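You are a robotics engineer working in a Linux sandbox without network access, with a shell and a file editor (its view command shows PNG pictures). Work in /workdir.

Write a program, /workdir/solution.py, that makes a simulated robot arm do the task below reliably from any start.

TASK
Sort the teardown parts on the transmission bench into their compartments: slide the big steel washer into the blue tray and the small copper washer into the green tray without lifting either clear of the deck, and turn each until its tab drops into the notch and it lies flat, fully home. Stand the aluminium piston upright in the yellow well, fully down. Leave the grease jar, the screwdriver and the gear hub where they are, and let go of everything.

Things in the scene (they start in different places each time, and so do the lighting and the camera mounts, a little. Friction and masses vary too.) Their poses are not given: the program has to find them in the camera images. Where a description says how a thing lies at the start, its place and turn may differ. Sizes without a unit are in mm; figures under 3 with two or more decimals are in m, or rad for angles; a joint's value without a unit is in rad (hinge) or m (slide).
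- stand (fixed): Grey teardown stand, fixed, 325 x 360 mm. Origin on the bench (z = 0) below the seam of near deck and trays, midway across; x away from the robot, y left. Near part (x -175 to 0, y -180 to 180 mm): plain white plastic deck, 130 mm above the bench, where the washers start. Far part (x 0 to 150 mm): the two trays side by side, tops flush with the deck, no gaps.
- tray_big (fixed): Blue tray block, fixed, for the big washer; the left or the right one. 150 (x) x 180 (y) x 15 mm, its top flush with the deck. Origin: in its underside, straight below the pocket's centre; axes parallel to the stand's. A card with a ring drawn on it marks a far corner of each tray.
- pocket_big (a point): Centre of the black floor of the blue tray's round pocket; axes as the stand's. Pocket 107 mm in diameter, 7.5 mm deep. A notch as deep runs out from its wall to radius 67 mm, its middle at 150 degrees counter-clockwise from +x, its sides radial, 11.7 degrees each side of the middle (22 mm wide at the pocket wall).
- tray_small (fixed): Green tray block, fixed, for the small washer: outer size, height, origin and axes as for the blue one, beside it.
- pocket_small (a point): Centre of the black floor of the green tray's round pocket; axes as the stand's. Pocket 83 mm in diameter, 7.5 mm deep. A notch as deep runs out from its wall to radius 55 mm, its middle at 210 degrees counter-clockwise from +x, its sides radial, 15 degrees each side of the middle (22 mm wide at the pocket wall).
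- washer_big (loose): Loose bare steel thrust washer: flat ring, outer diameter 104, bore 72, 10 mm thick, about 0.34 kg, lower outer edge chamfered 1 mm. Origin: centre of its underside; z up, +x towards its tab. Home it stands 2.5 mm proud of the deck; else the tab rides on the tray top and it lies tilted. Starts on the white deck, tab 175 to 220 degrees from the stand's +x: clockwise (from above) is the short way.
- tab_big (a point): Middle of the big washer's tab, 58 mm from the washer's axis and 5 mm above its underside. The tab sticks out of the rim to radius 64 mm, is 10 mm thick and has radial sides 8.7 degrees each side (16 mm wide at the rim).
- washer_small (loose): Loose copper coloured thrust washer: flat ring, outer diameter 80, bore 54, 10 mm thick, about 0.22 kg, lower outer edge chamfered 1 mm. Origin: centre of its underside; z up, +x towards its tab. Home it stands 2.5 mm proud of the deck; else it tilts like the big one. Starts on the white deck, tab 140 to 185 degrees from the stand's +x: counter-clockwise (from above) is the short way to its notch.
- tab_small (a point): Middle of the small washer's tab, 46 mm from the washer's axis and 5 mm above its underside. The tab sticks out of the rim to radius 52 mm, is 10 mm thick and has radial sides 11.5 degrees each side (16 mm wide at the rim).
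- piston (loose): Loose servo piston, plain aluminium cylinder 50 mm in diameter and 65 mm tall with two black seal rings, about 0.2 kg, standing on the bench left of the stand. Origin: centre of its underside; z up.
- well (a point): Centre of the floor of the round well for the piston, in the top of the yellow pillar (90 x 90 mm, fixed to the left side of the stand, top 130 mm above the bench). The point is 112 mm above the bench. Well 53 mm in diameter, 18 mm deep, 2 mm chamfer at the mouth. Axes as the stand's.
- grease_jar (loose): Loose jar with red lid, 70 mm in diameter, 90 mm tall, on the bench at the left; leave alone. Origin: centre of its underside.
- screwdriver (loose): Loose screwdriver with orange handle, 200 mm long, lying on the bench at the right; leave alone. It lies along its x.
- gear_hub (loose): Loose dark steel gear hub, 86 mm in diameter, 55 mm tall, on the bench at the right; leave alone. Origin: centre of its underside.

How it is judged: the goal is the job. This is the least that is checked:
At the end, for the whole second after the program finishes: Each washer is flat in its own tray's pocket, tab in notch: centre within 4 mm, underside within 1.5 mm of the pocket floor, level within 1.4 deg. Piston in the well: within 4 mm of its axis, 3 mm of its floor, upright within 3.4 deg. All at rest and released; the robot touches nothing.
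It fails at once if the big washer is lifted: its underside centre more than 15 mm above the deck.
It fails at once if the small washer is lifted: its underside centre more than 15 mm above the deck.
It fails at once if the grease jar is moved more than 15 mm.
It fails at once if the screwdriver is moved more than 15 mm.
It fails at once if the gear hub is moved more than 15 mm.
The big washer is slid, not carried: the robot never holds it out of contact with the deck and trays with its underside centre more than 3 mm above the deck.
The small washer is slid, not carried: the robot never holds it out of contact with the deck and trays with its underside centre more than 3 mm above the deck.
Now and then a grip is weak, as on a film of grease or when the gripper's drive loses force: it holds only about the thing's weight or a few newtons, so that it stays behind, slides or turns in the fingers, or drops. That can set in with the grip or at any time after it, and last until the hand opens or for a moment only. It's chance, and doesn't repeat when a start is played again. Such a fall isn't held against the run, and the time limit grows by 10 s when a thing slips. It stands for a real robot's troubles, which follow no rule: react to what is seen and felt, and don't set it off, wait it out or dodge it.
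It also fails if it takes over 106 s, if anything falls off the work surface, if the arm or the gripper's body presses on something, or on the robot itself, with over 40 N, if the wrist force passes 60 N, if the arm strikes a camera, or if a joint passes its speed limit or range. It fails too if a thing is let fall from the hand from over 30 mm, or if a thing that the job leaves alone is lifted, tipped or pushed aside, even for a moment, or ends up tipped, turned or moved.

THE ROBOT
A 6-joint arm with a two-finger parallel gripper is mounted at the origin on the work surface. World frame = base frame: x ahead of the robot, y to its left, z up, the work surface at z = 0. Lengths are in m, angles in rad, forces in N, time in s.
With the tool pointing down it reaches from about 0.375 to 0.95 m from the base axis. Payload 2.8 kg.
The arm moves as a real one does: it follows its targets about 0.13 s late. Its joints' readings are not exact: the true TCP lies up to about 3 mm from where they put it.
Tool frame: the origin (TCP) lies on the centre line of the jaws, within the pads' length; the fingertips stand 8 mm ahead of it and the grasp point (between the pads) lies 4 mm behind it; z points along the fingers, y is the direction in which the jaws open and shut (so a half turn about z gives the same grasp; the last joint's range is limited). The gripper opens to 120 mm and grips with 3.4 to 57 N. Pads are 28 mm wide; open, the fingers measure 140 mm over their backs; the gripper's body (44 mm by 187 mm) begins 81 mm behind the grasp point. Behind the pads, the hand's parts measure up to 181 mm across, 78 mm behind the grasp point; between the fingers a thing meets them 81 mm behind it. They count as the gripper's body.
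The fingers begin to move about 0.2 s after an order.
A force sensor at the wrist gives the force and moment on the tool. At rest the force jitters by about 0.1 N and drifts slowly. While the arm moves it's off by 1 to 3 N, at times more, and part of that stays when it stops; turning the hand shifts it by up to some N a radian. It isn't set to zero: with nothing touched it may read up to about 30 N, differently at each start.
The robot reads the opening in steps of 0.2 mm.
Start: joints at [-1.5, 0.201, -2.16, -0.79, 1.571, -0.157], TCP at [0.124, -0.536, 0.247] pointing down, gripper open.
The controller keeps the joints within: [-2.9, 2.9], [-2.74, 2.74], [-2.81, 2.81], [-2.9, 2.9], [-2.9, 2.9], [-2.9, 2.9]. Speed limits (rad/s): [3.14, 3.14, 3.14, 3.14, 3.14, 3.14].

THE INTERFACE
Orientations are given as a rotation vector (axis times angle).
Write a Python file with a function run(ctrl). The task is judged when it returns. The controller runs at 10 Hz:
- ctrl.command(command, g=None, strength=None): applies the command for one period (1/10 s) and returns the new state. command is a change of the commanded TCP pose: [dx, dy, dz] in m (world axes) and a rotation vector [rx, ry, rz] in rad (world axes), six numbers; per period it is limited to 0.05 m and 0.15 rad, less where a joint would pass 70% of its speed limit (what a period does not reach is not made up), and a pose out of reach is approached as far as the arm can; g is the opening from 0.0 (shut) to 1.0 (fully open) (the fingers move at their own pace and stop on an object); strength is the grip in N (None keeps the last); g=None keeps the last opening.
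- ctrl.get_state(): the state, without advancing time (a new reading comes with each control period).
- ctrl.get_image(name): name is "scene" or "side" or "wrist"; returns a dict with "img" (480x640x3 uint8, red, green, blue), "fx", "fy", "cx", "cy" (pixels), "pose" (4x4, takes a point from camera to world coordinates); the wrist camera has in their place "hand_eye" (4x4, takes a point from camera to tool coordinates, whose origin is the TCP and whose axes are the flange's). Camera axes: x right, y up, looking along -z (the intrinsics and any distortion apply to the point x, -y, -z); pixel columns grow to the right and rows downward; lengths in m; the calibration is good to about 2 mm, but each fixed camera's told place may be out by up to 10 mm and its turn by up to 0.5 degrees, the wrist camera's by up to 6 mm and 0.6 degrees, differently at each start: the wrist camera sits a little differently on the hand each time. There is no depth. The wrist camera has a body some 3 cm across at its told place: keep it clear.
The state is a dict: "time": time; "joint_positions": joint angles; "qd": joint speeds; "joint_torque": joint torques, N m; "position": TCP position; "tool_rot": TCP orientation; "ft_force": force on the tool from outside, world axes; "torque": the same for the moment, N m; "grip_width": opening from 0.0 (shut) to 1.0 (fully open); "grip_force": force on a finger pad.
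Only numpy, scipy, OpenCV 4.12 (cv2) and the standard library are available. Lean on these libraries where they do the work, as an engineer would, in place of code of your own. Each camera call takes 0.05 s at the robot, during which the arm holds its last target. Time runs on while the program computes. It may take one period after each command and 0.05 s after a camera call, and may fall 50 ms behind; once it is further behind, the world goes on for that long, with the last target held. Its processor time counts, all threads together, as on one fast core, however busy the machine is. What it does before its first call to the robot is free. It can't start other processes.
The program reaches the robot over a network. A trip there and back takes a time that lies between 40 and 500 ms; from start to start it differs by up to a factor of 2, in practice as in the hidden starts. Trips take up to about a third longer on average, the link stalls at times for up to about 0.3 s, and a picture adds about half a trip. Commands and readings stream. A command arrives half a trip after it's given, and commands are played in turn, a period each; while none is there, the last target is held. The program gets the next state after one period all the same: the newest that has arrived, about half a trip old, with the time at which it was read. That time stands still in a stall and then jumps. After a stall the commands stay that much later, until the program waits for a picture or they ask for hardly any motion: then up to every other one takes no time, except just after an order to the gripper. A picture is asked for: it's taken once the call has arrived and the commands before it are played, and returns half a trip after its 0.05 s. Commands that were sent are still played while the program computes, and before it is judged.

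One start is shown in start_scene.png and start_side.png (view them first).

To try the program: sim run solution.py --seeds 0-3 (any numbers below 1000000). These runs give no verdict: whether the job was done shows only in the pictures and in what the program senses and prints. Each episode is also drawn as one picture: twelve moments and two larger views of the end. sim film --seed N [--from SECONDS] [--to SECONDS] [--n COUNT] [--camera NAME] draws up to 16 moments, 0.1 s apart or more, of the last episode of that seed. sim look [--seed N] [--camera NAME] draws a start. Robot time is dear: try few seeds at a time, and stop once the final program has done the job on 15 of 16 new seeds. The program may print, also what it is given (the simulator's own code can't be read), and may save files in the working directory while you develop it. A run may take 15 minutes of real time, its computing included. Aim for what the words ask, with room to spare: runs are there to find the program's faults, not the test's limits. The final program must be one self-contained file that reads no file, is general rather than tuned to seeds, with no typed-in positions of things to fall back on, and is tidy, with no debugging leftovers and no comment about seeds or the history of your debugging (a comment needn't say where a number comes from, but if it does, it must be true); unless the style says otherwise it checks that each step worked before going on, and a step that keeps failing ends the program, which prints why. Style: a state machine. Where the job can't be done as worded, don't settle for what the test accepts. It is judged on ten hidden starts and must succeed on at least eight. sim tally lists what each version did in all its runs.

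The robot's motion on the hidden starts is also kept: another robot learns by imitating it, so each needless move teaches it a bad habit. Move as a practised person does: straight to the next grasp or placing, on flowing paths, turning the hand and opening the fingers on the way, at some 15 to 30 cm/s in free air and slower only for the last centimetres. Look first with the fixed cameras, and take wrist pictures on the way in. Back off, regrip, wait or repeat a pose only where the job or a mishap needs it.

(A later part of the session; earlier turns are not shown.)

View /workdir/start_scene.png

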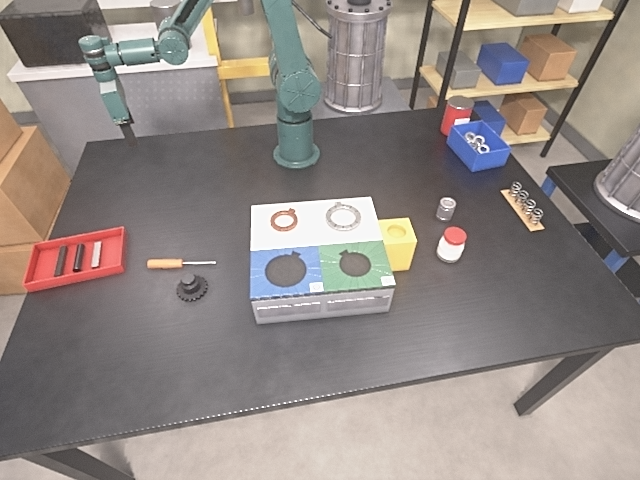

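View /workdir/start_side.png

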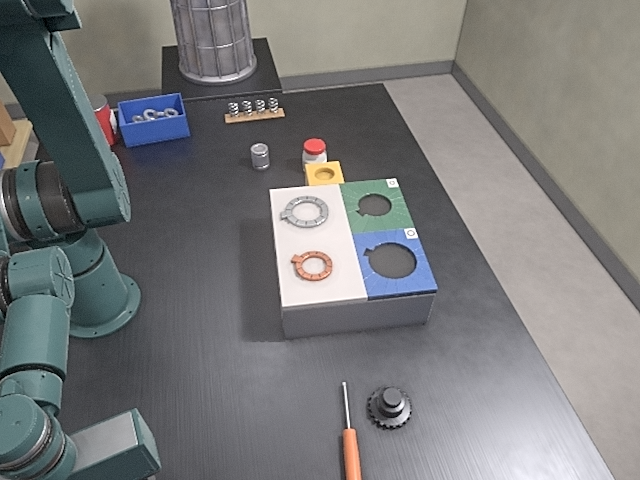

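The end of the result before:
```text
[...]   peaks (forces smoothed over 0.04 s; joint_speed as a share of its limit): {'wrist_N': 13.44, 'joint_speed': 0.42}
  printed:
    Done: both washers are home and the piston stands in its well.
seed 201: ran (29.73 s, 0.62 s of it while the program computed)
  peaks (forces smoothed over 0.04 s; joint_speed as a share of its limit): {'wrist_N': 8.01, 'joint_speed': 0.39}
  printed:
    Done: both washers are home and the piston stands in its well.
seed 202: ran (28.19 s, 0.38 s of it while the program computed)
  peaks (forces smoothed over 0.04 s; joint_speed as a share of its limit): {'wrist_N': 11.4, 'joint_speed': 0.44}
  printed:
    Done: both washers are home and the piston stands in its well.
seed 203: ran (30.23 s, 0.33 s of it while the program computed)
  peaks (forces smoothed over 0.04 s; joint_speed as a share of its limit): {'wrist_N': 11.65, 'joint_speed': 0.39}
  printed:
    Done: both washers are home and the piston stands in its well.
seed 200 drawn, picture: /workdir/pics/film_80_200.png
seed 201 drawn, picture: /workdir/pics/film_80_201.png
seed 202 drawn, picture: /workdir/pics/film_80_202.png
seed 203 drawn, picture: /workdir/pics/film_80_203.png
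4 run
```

```bash
cd /workdir && sim run solution.py --seeds 204-207; cat > ends.py <<'E'
import sys,glob,cv2,numpy as np,os
O=[]
for s in sys.argv[1:]:
    f=max(glob.glob(f'pics/film_*_{s}.png'),key=os.path.getmtime);im=cv2.imread(f)[675:].copy();cv2.putText(im,s,(520,30),0,1,(0,0,255),2);O.append(im)
cv2.imwrite('m.png',np.vstack([np.hstack(O[i:i+2]) for i in range(0,len(O),2)]))
E
python3 ends.py 200 201 202 203 204 205 206 207
```

View /workdir/m.png

```text
seed 204: ran (30.93 s, 0.72 s of it while the program computed)
  peaks (forces smoothed over 0.04 s; joint_speed as a share of its limit): {'wrist_N': 7.05, 'joint_speed': 0.4}
  printed:
    Done: both washers are home and the piston stands in its well.
seed 205: ran (30.48 s, 0.48 s of it while the program computed)
  peaks (forces smoothed over 0.04 s; joint_speed as a share of its limit): {'wrist_N': 10.59, 'joint_speed': 0.42}
  printed:
    Done: both washers are home and the piston stands in its well.
seed 206: ran (28.86 s, 0.28 s of it while the program computed)
  peaks (forces smoothed over 0.04 s; joint_speed as a share of its limit): {'wrist_N': 12.1, 'joint_speed': 0.42}
  printed:
    Done: both washers are home and the piston stands in its well.
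seed 207: ran (28.97 s, 0.41 s of it while the program computed)
  peaks (forces smoothed over 0.04 s; joint_speed as a share of its limit): {'wrist_N': 7.92, 'joint_speed': 0.42}
  printed:
    Done: both washers are home and the piston stands in its well.
seed 204 drawn, picture: /workdir/pics/film_84_204.png
seed 205 drawn, picture: /workdir/pics/film_84_205.png
seed 206 drawn, picture: /workdir/pics/film_84_206.png
seed 207 drawn, picture: /workdir/pics/film_84_207.png
4 run
```

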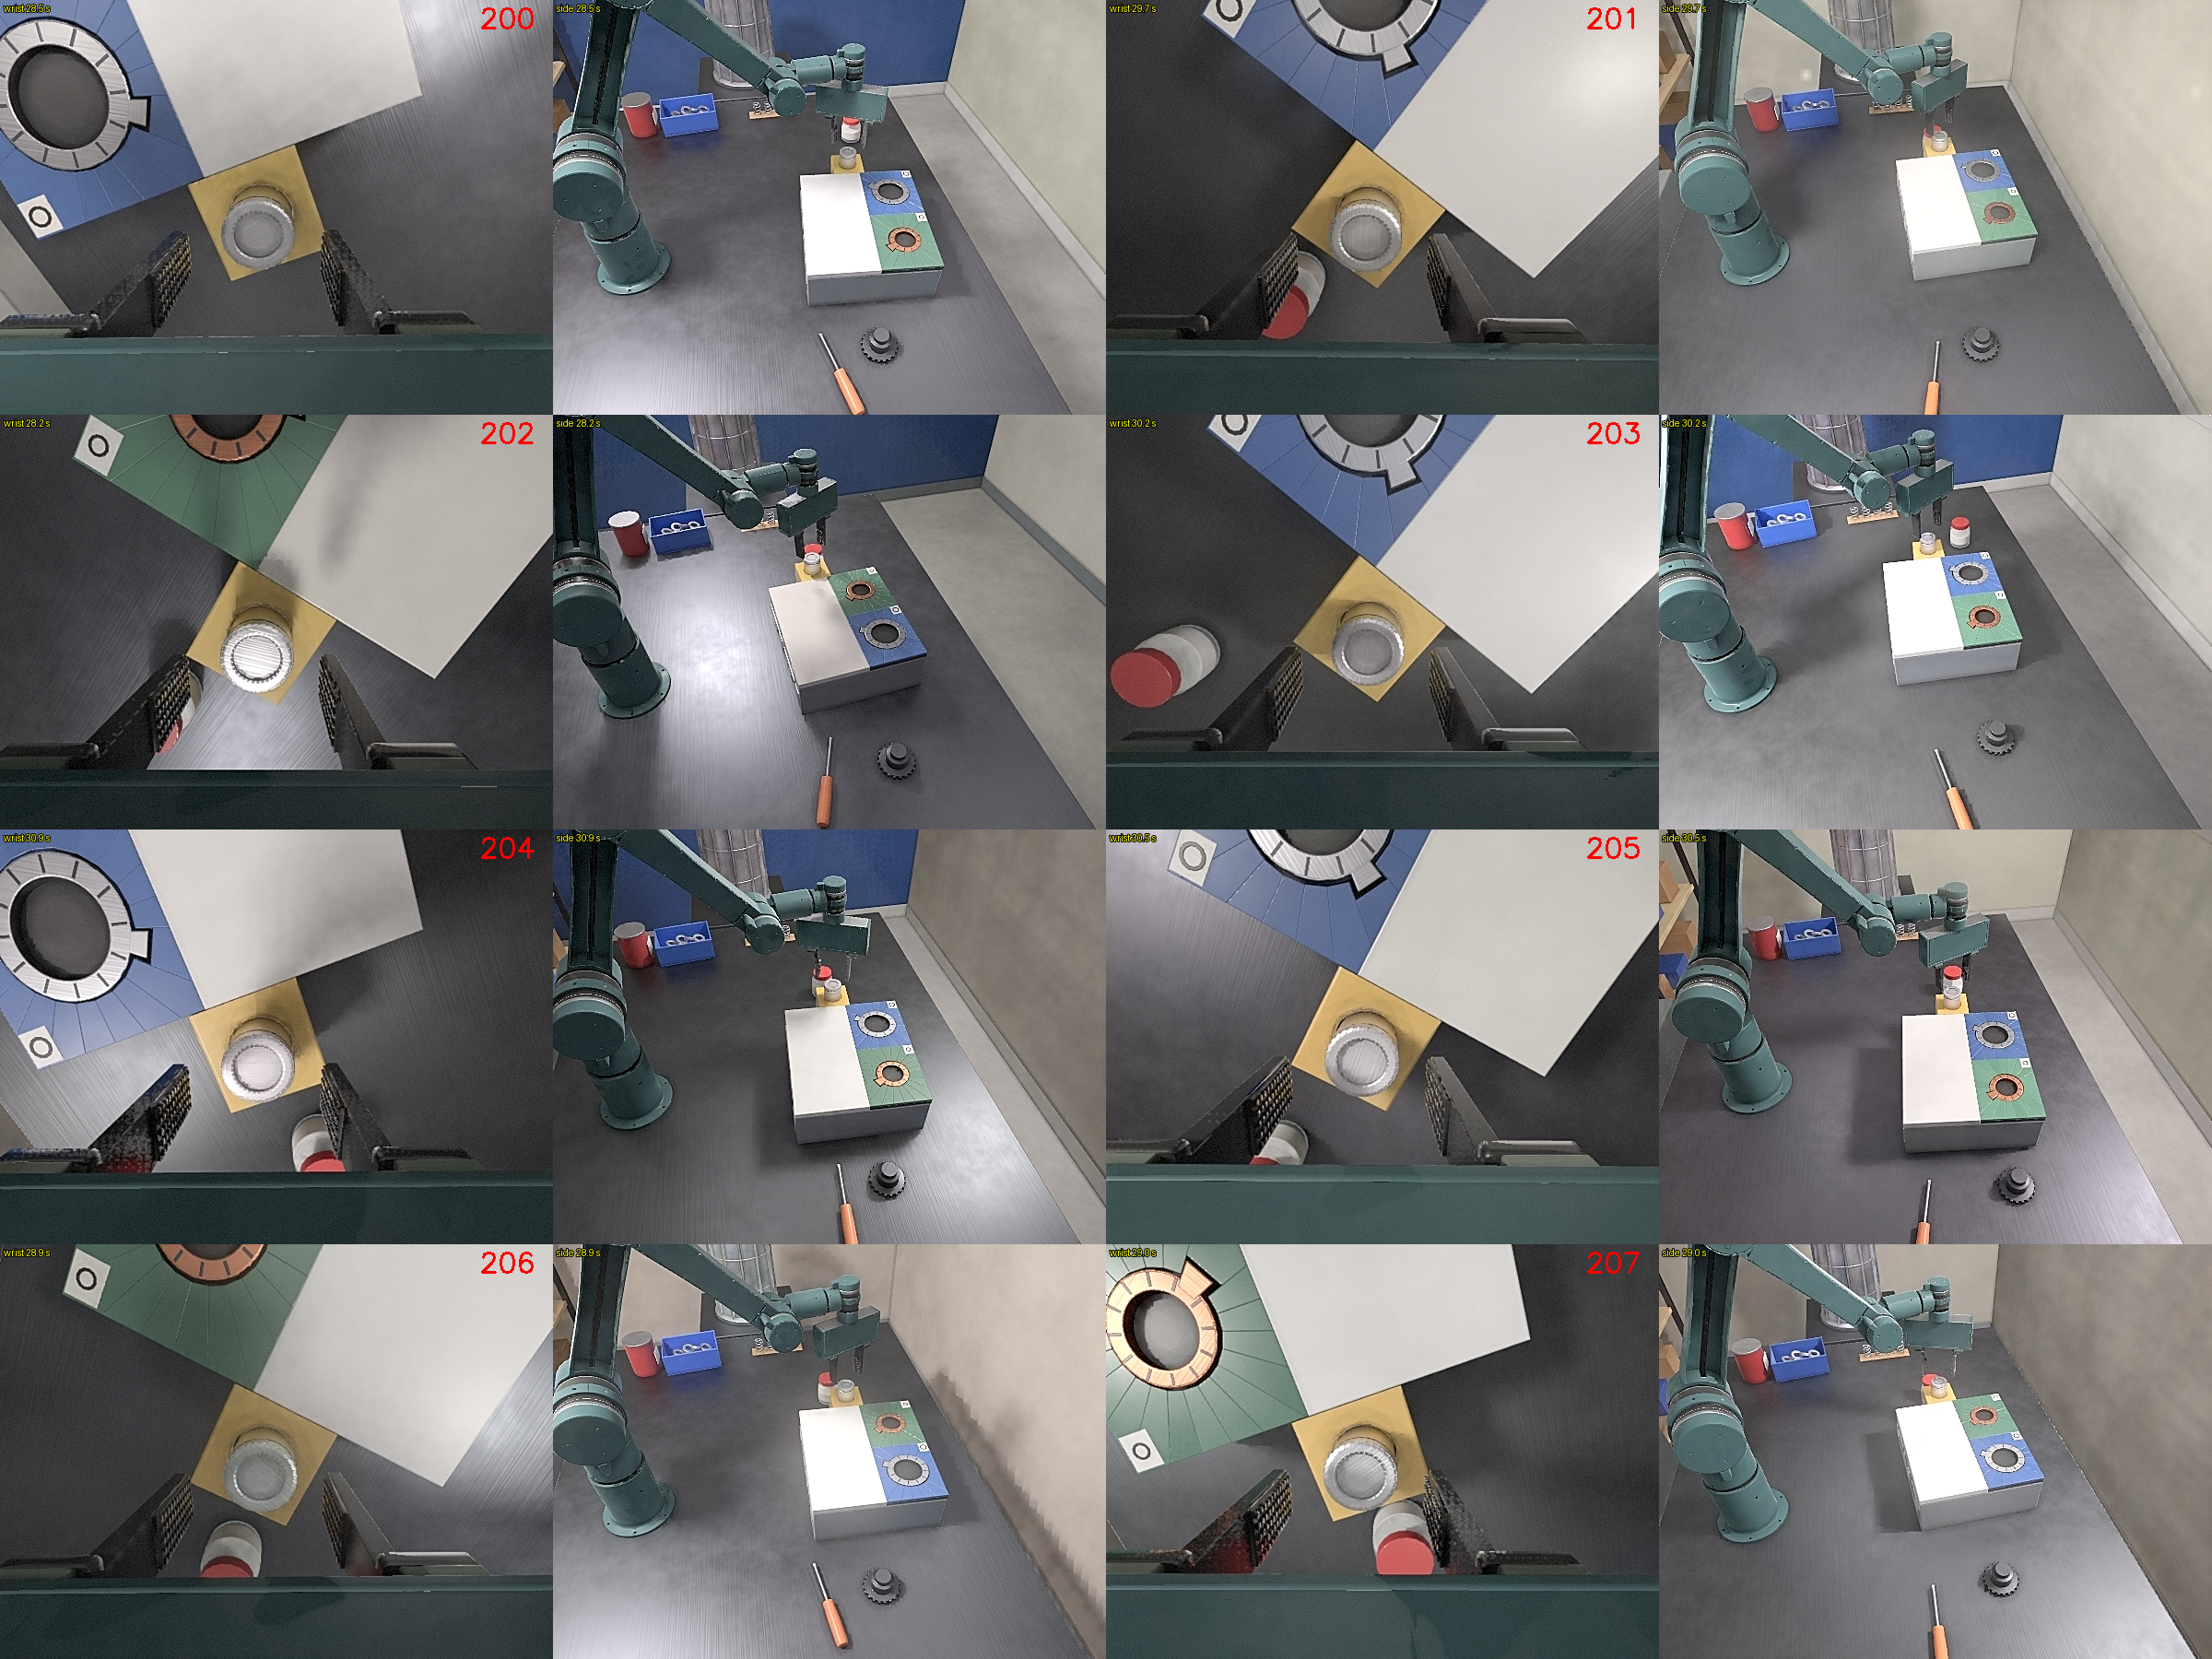

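```bash
cd /workdir && sim run solution.py --seeds 208-211 | grep -v drawn; sim run solution.py --seeds 212-215 | grep -v drawn; python3 ends.py 208 209 210 211 212 213 214 215; sim tally | tail -14
```

View /workdir/m.png

```text
seed 208: ran (29.84 s, 0.92 s of it while the program computed)
  peaks (forces smoothed over 0.04 s; joint_speed as a share of its limit): {'wrist_N': 13.18, 'joint_speed': 0.42}
  printed:
    Done: both washers are home and the piston stands in its well.
seed 209: ran (31.48 s, 0.73 s of it while the program computed)
  peaks (forces smoothed over 0.04 s; joint_speed as a share of its limit): {'wrist_N': 8.5, 'joint_speed': 0.43}
  printed:
    Done: both washers are home and the piston stands in its well.
seed 210: ran (28.39 s, 0.75 s of it while the program computed)
  peaks (forces smoothed over 0.04 s; joint_speed as a share of its limit): {'wrist_N': 10.78, 'joint_speed': 0.4}
  printed:
    Done: both washers are home and the piston stands in its well.
seed 211: ran (29.64 s, 0.62 s of it while the program computed)
  peaks (forces smoothed over 0.04 s; joint_speed as a share of its limit): {'wrist_N': 13.16, 'joint_speed': 0.41}
  printed:
    Done: both washers are home and the piston stands in its well.
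4 run
seed 212: ran (29.54 s, 0.85 s of it while the program computed)
  peaks (forces smoothed over 0.04 s; joint_speed as a share of its limit): {'wrist_N': 11.96, 'joint_speed': 0.42}
  printed:
    Done: both washers are home and the piston stands in its well.
seed 213: ran (29.7 s, 0.88 s of it while the program computed)
  peaks (forces smoothed over 0.04 s; joint_speed as a share of its limit): {'wrist_N': 8.85, 'joint_speed': 0.39}
  printed:
    Done: both washers are home and the piston stands in its well.
seed 214: ran (30.53 s, 0.53 s of it while the program computed)
  peaks (forces smoothed over 0.04 s; joint_speed as a share of its limit): {'wrist_N': 7.78, 'joint_speed': 0.37}
  printed:
    Done: both washers are home and the piston stands in its well.
seed 215: ran (28.69 s, 0.53 s of it while the program computed)
  peaks (forces smoothed over 0.04 s; joint_speed as a share of its limit): {'wrist_N': 14.41, 'joint_speed': 0.42}
  printed:
    Done: both washers are home and the piston stands in its well.
4 run
versions 1-12: 44 runs
version 13, dev.py: 2 runs, on seeds 13,15; peak wrist force 22 N, highest fall 1 mm, largest shift of a thing to be left alone 0 mm
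version 14, dev.py: 1 runs, on seeds 12; peak wrist force 0 N, highest fall 0 mm, largest shift of a thing to be left alone 0 mm
version 15, dev.py: 3 runs, on seeds 1,13-14; peak wrist force 0 N, highest fall 0 mm, largest shift of a thing to be left alone 0 mm
version 16, dev.py: 1 runs, on seeds 12; peak wrist force 42 N, highest fall 0 mm, largest shift of a thing to be left alone 0 mm
version 17, dev.py: 3 runs, on seeds 1,13-14; peak wrist force 14 N, highest fall 1 mm, largest shift of a thing to be left alone 0 mm
version 18, solution.py: 4 runs, on seeds 100-103; peak wrist force 23 N, highest fall 0 mm, largest shift of a thing to be left alone 0 mm
version 19, dev.py: 2 runs, on seeds 100,103; peak wrist force 27 N, highest fall 0 mm, largest shift of a thing to be left alone 0 mm
version 20, dev.py: 4 runs, on seeds 100,104-106; peak wrist force 18 N, highest fall 1 mm, largest shift of a thing to be left alone 0 mm
version 21, dev.py: 5 runs, on seeds 103,107-110; peak wrist force 28 N, highest fall 1 mm, largest shift of a thing to be left alone 0 mm
version 22, dev.py: 4 runs, on seeds 103-104,107-108; peak wrist force 38 N, highest fall 1 mm, largest shift of a thing to be left alone 0 mm
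version 23, dev.py: 3 runs, on seeds 104,107-108; peak wrist force 30 N, highest fall 0 mm, largest shift of a thing to be left alone 0 mm
version 24, solution.py as it stands: 16 runs, on seeds 200-215; peak wrist force 14 N, highest fall 1 mm, largest shift of a thing to be left alone 0 mm
```

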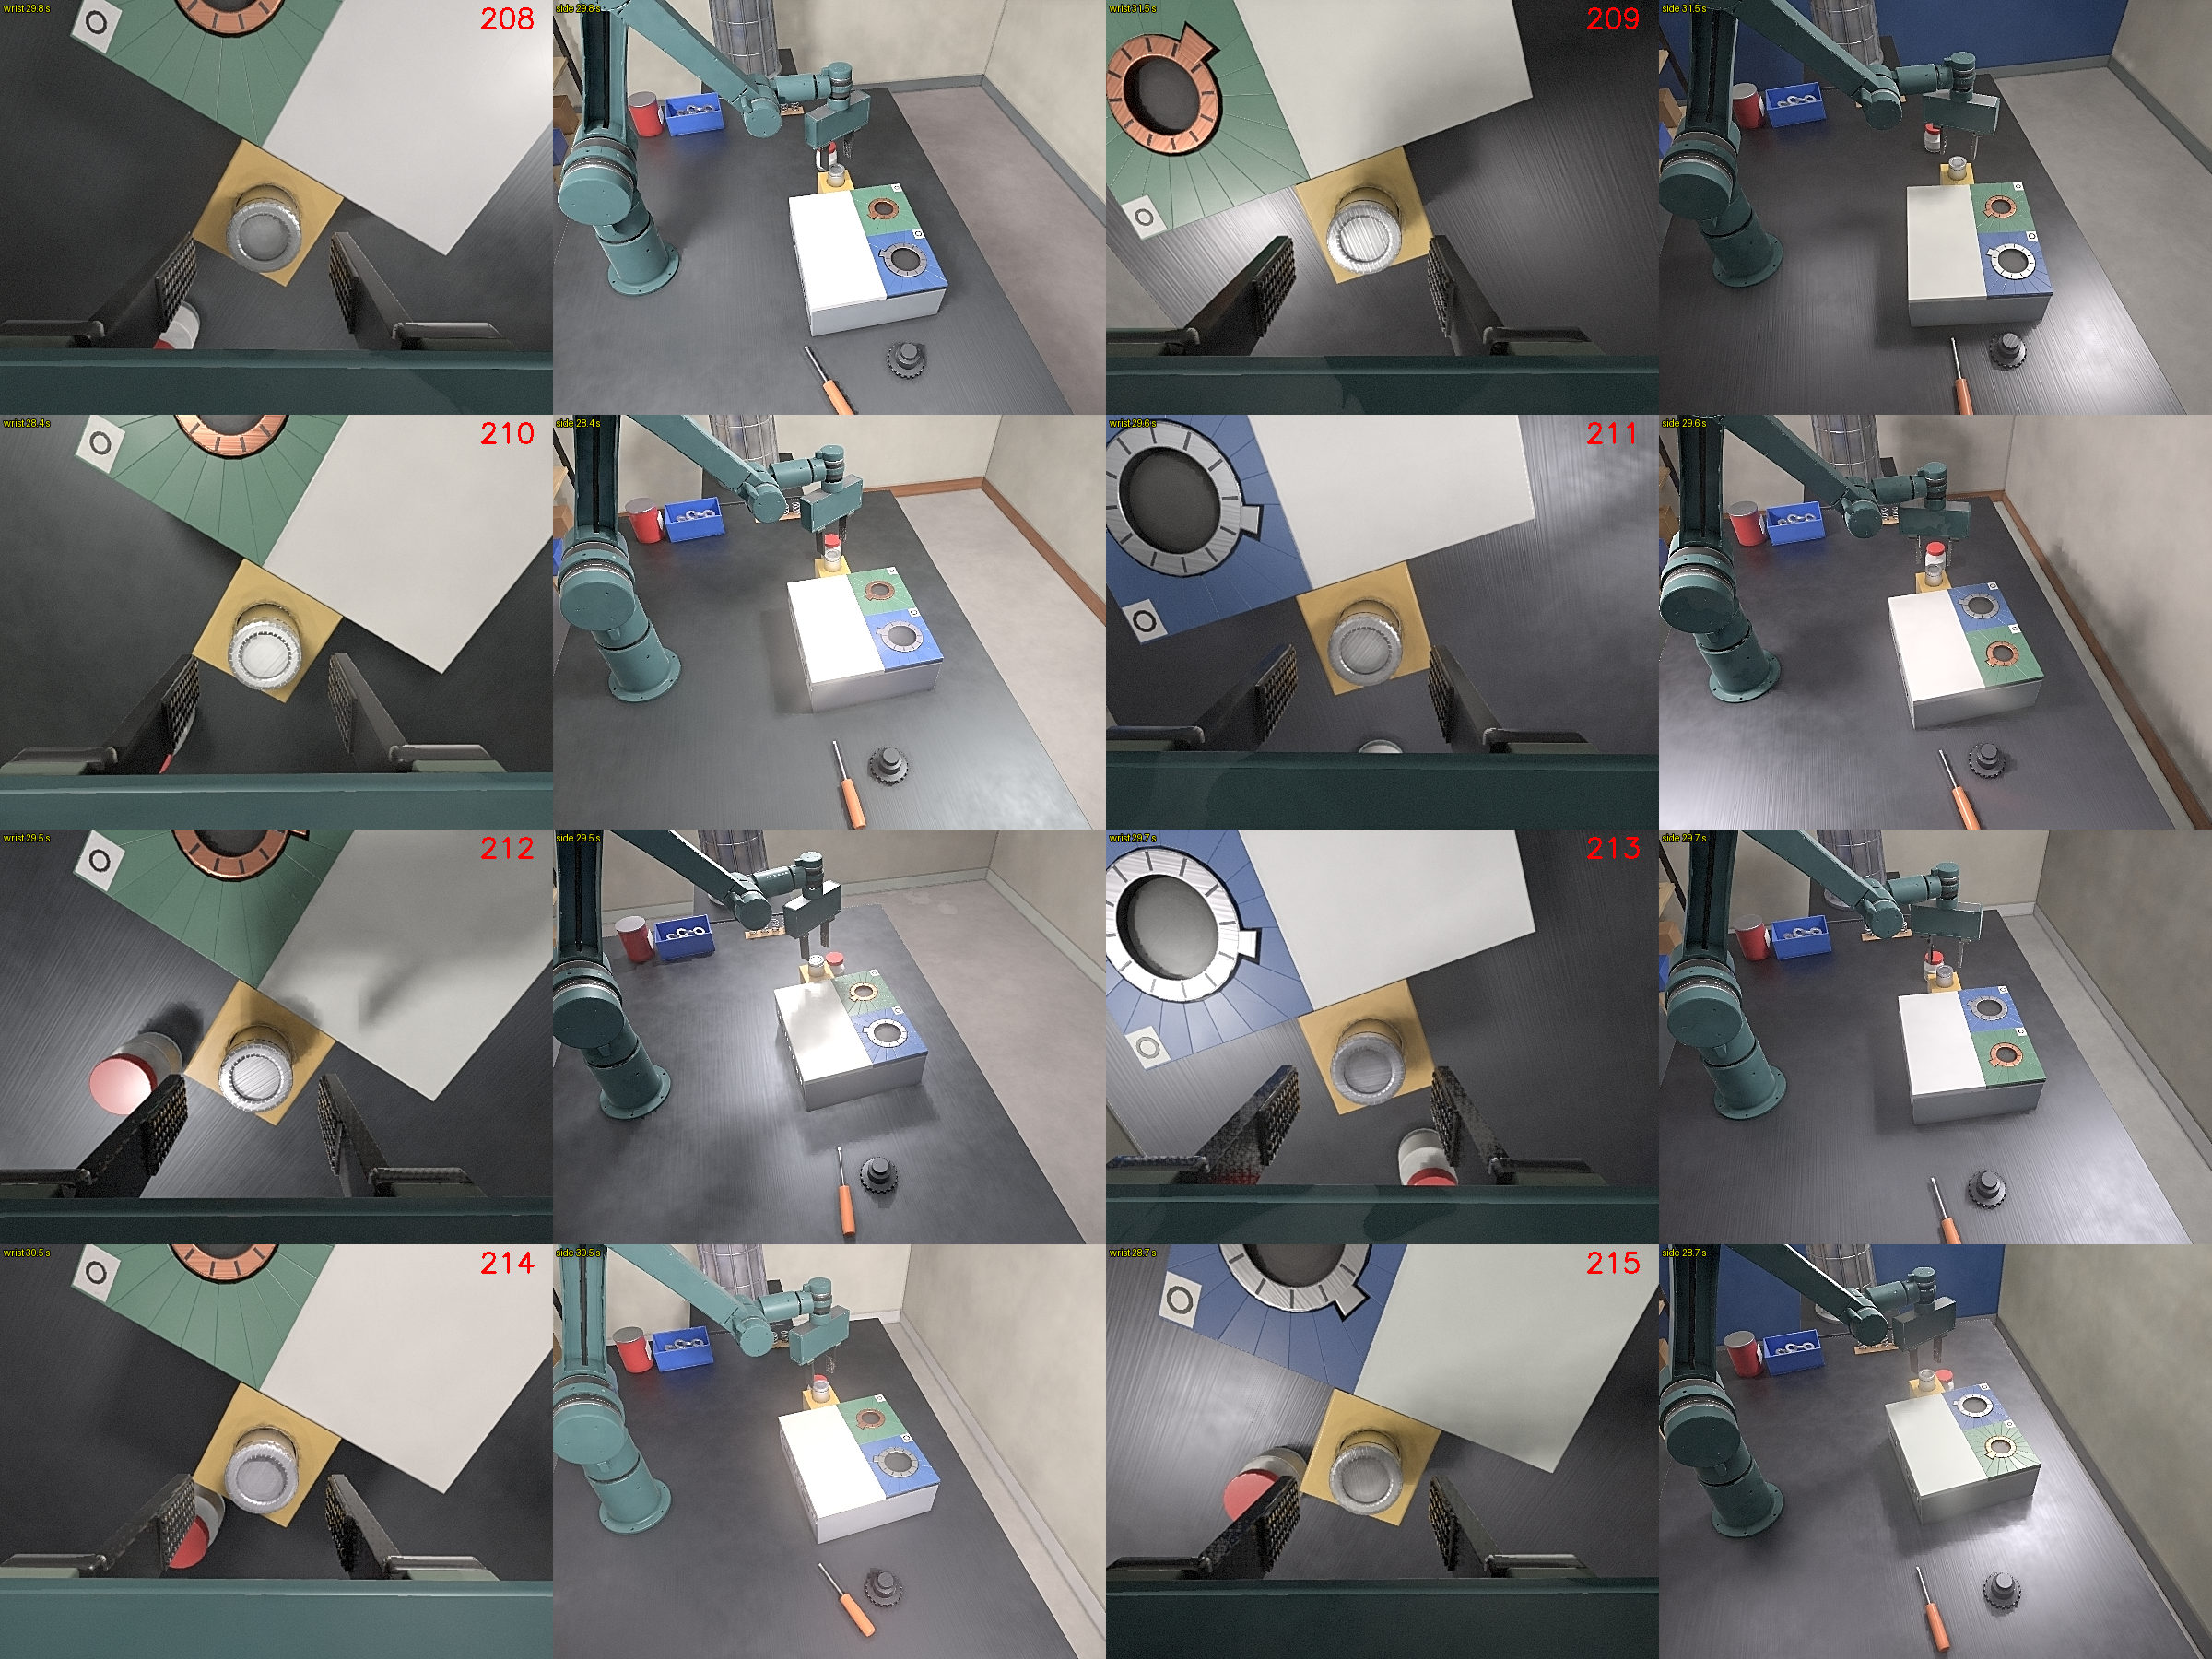

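```bash
cd /workdir && grep -nE "seed|debug|open\(|pickle|TODO" solution.py; grep -n "^import\|^from\|print(" solution.py; wc -l solution.py
```

```text
14:from collections import Counter, deque
15:from dataclasses import dataclass
17:import cv2
18:import numpy as np
19:from scipy.interpolate import BPoly
20:from scipy.spatial.transform import Rotation
994:        print(f"Trying again: {reason}.")
1383:        print("Done: both washers are home and the piston stands in its well.")
1385:        print(f"Stopped: {failure}.")
1385 solution.py
```

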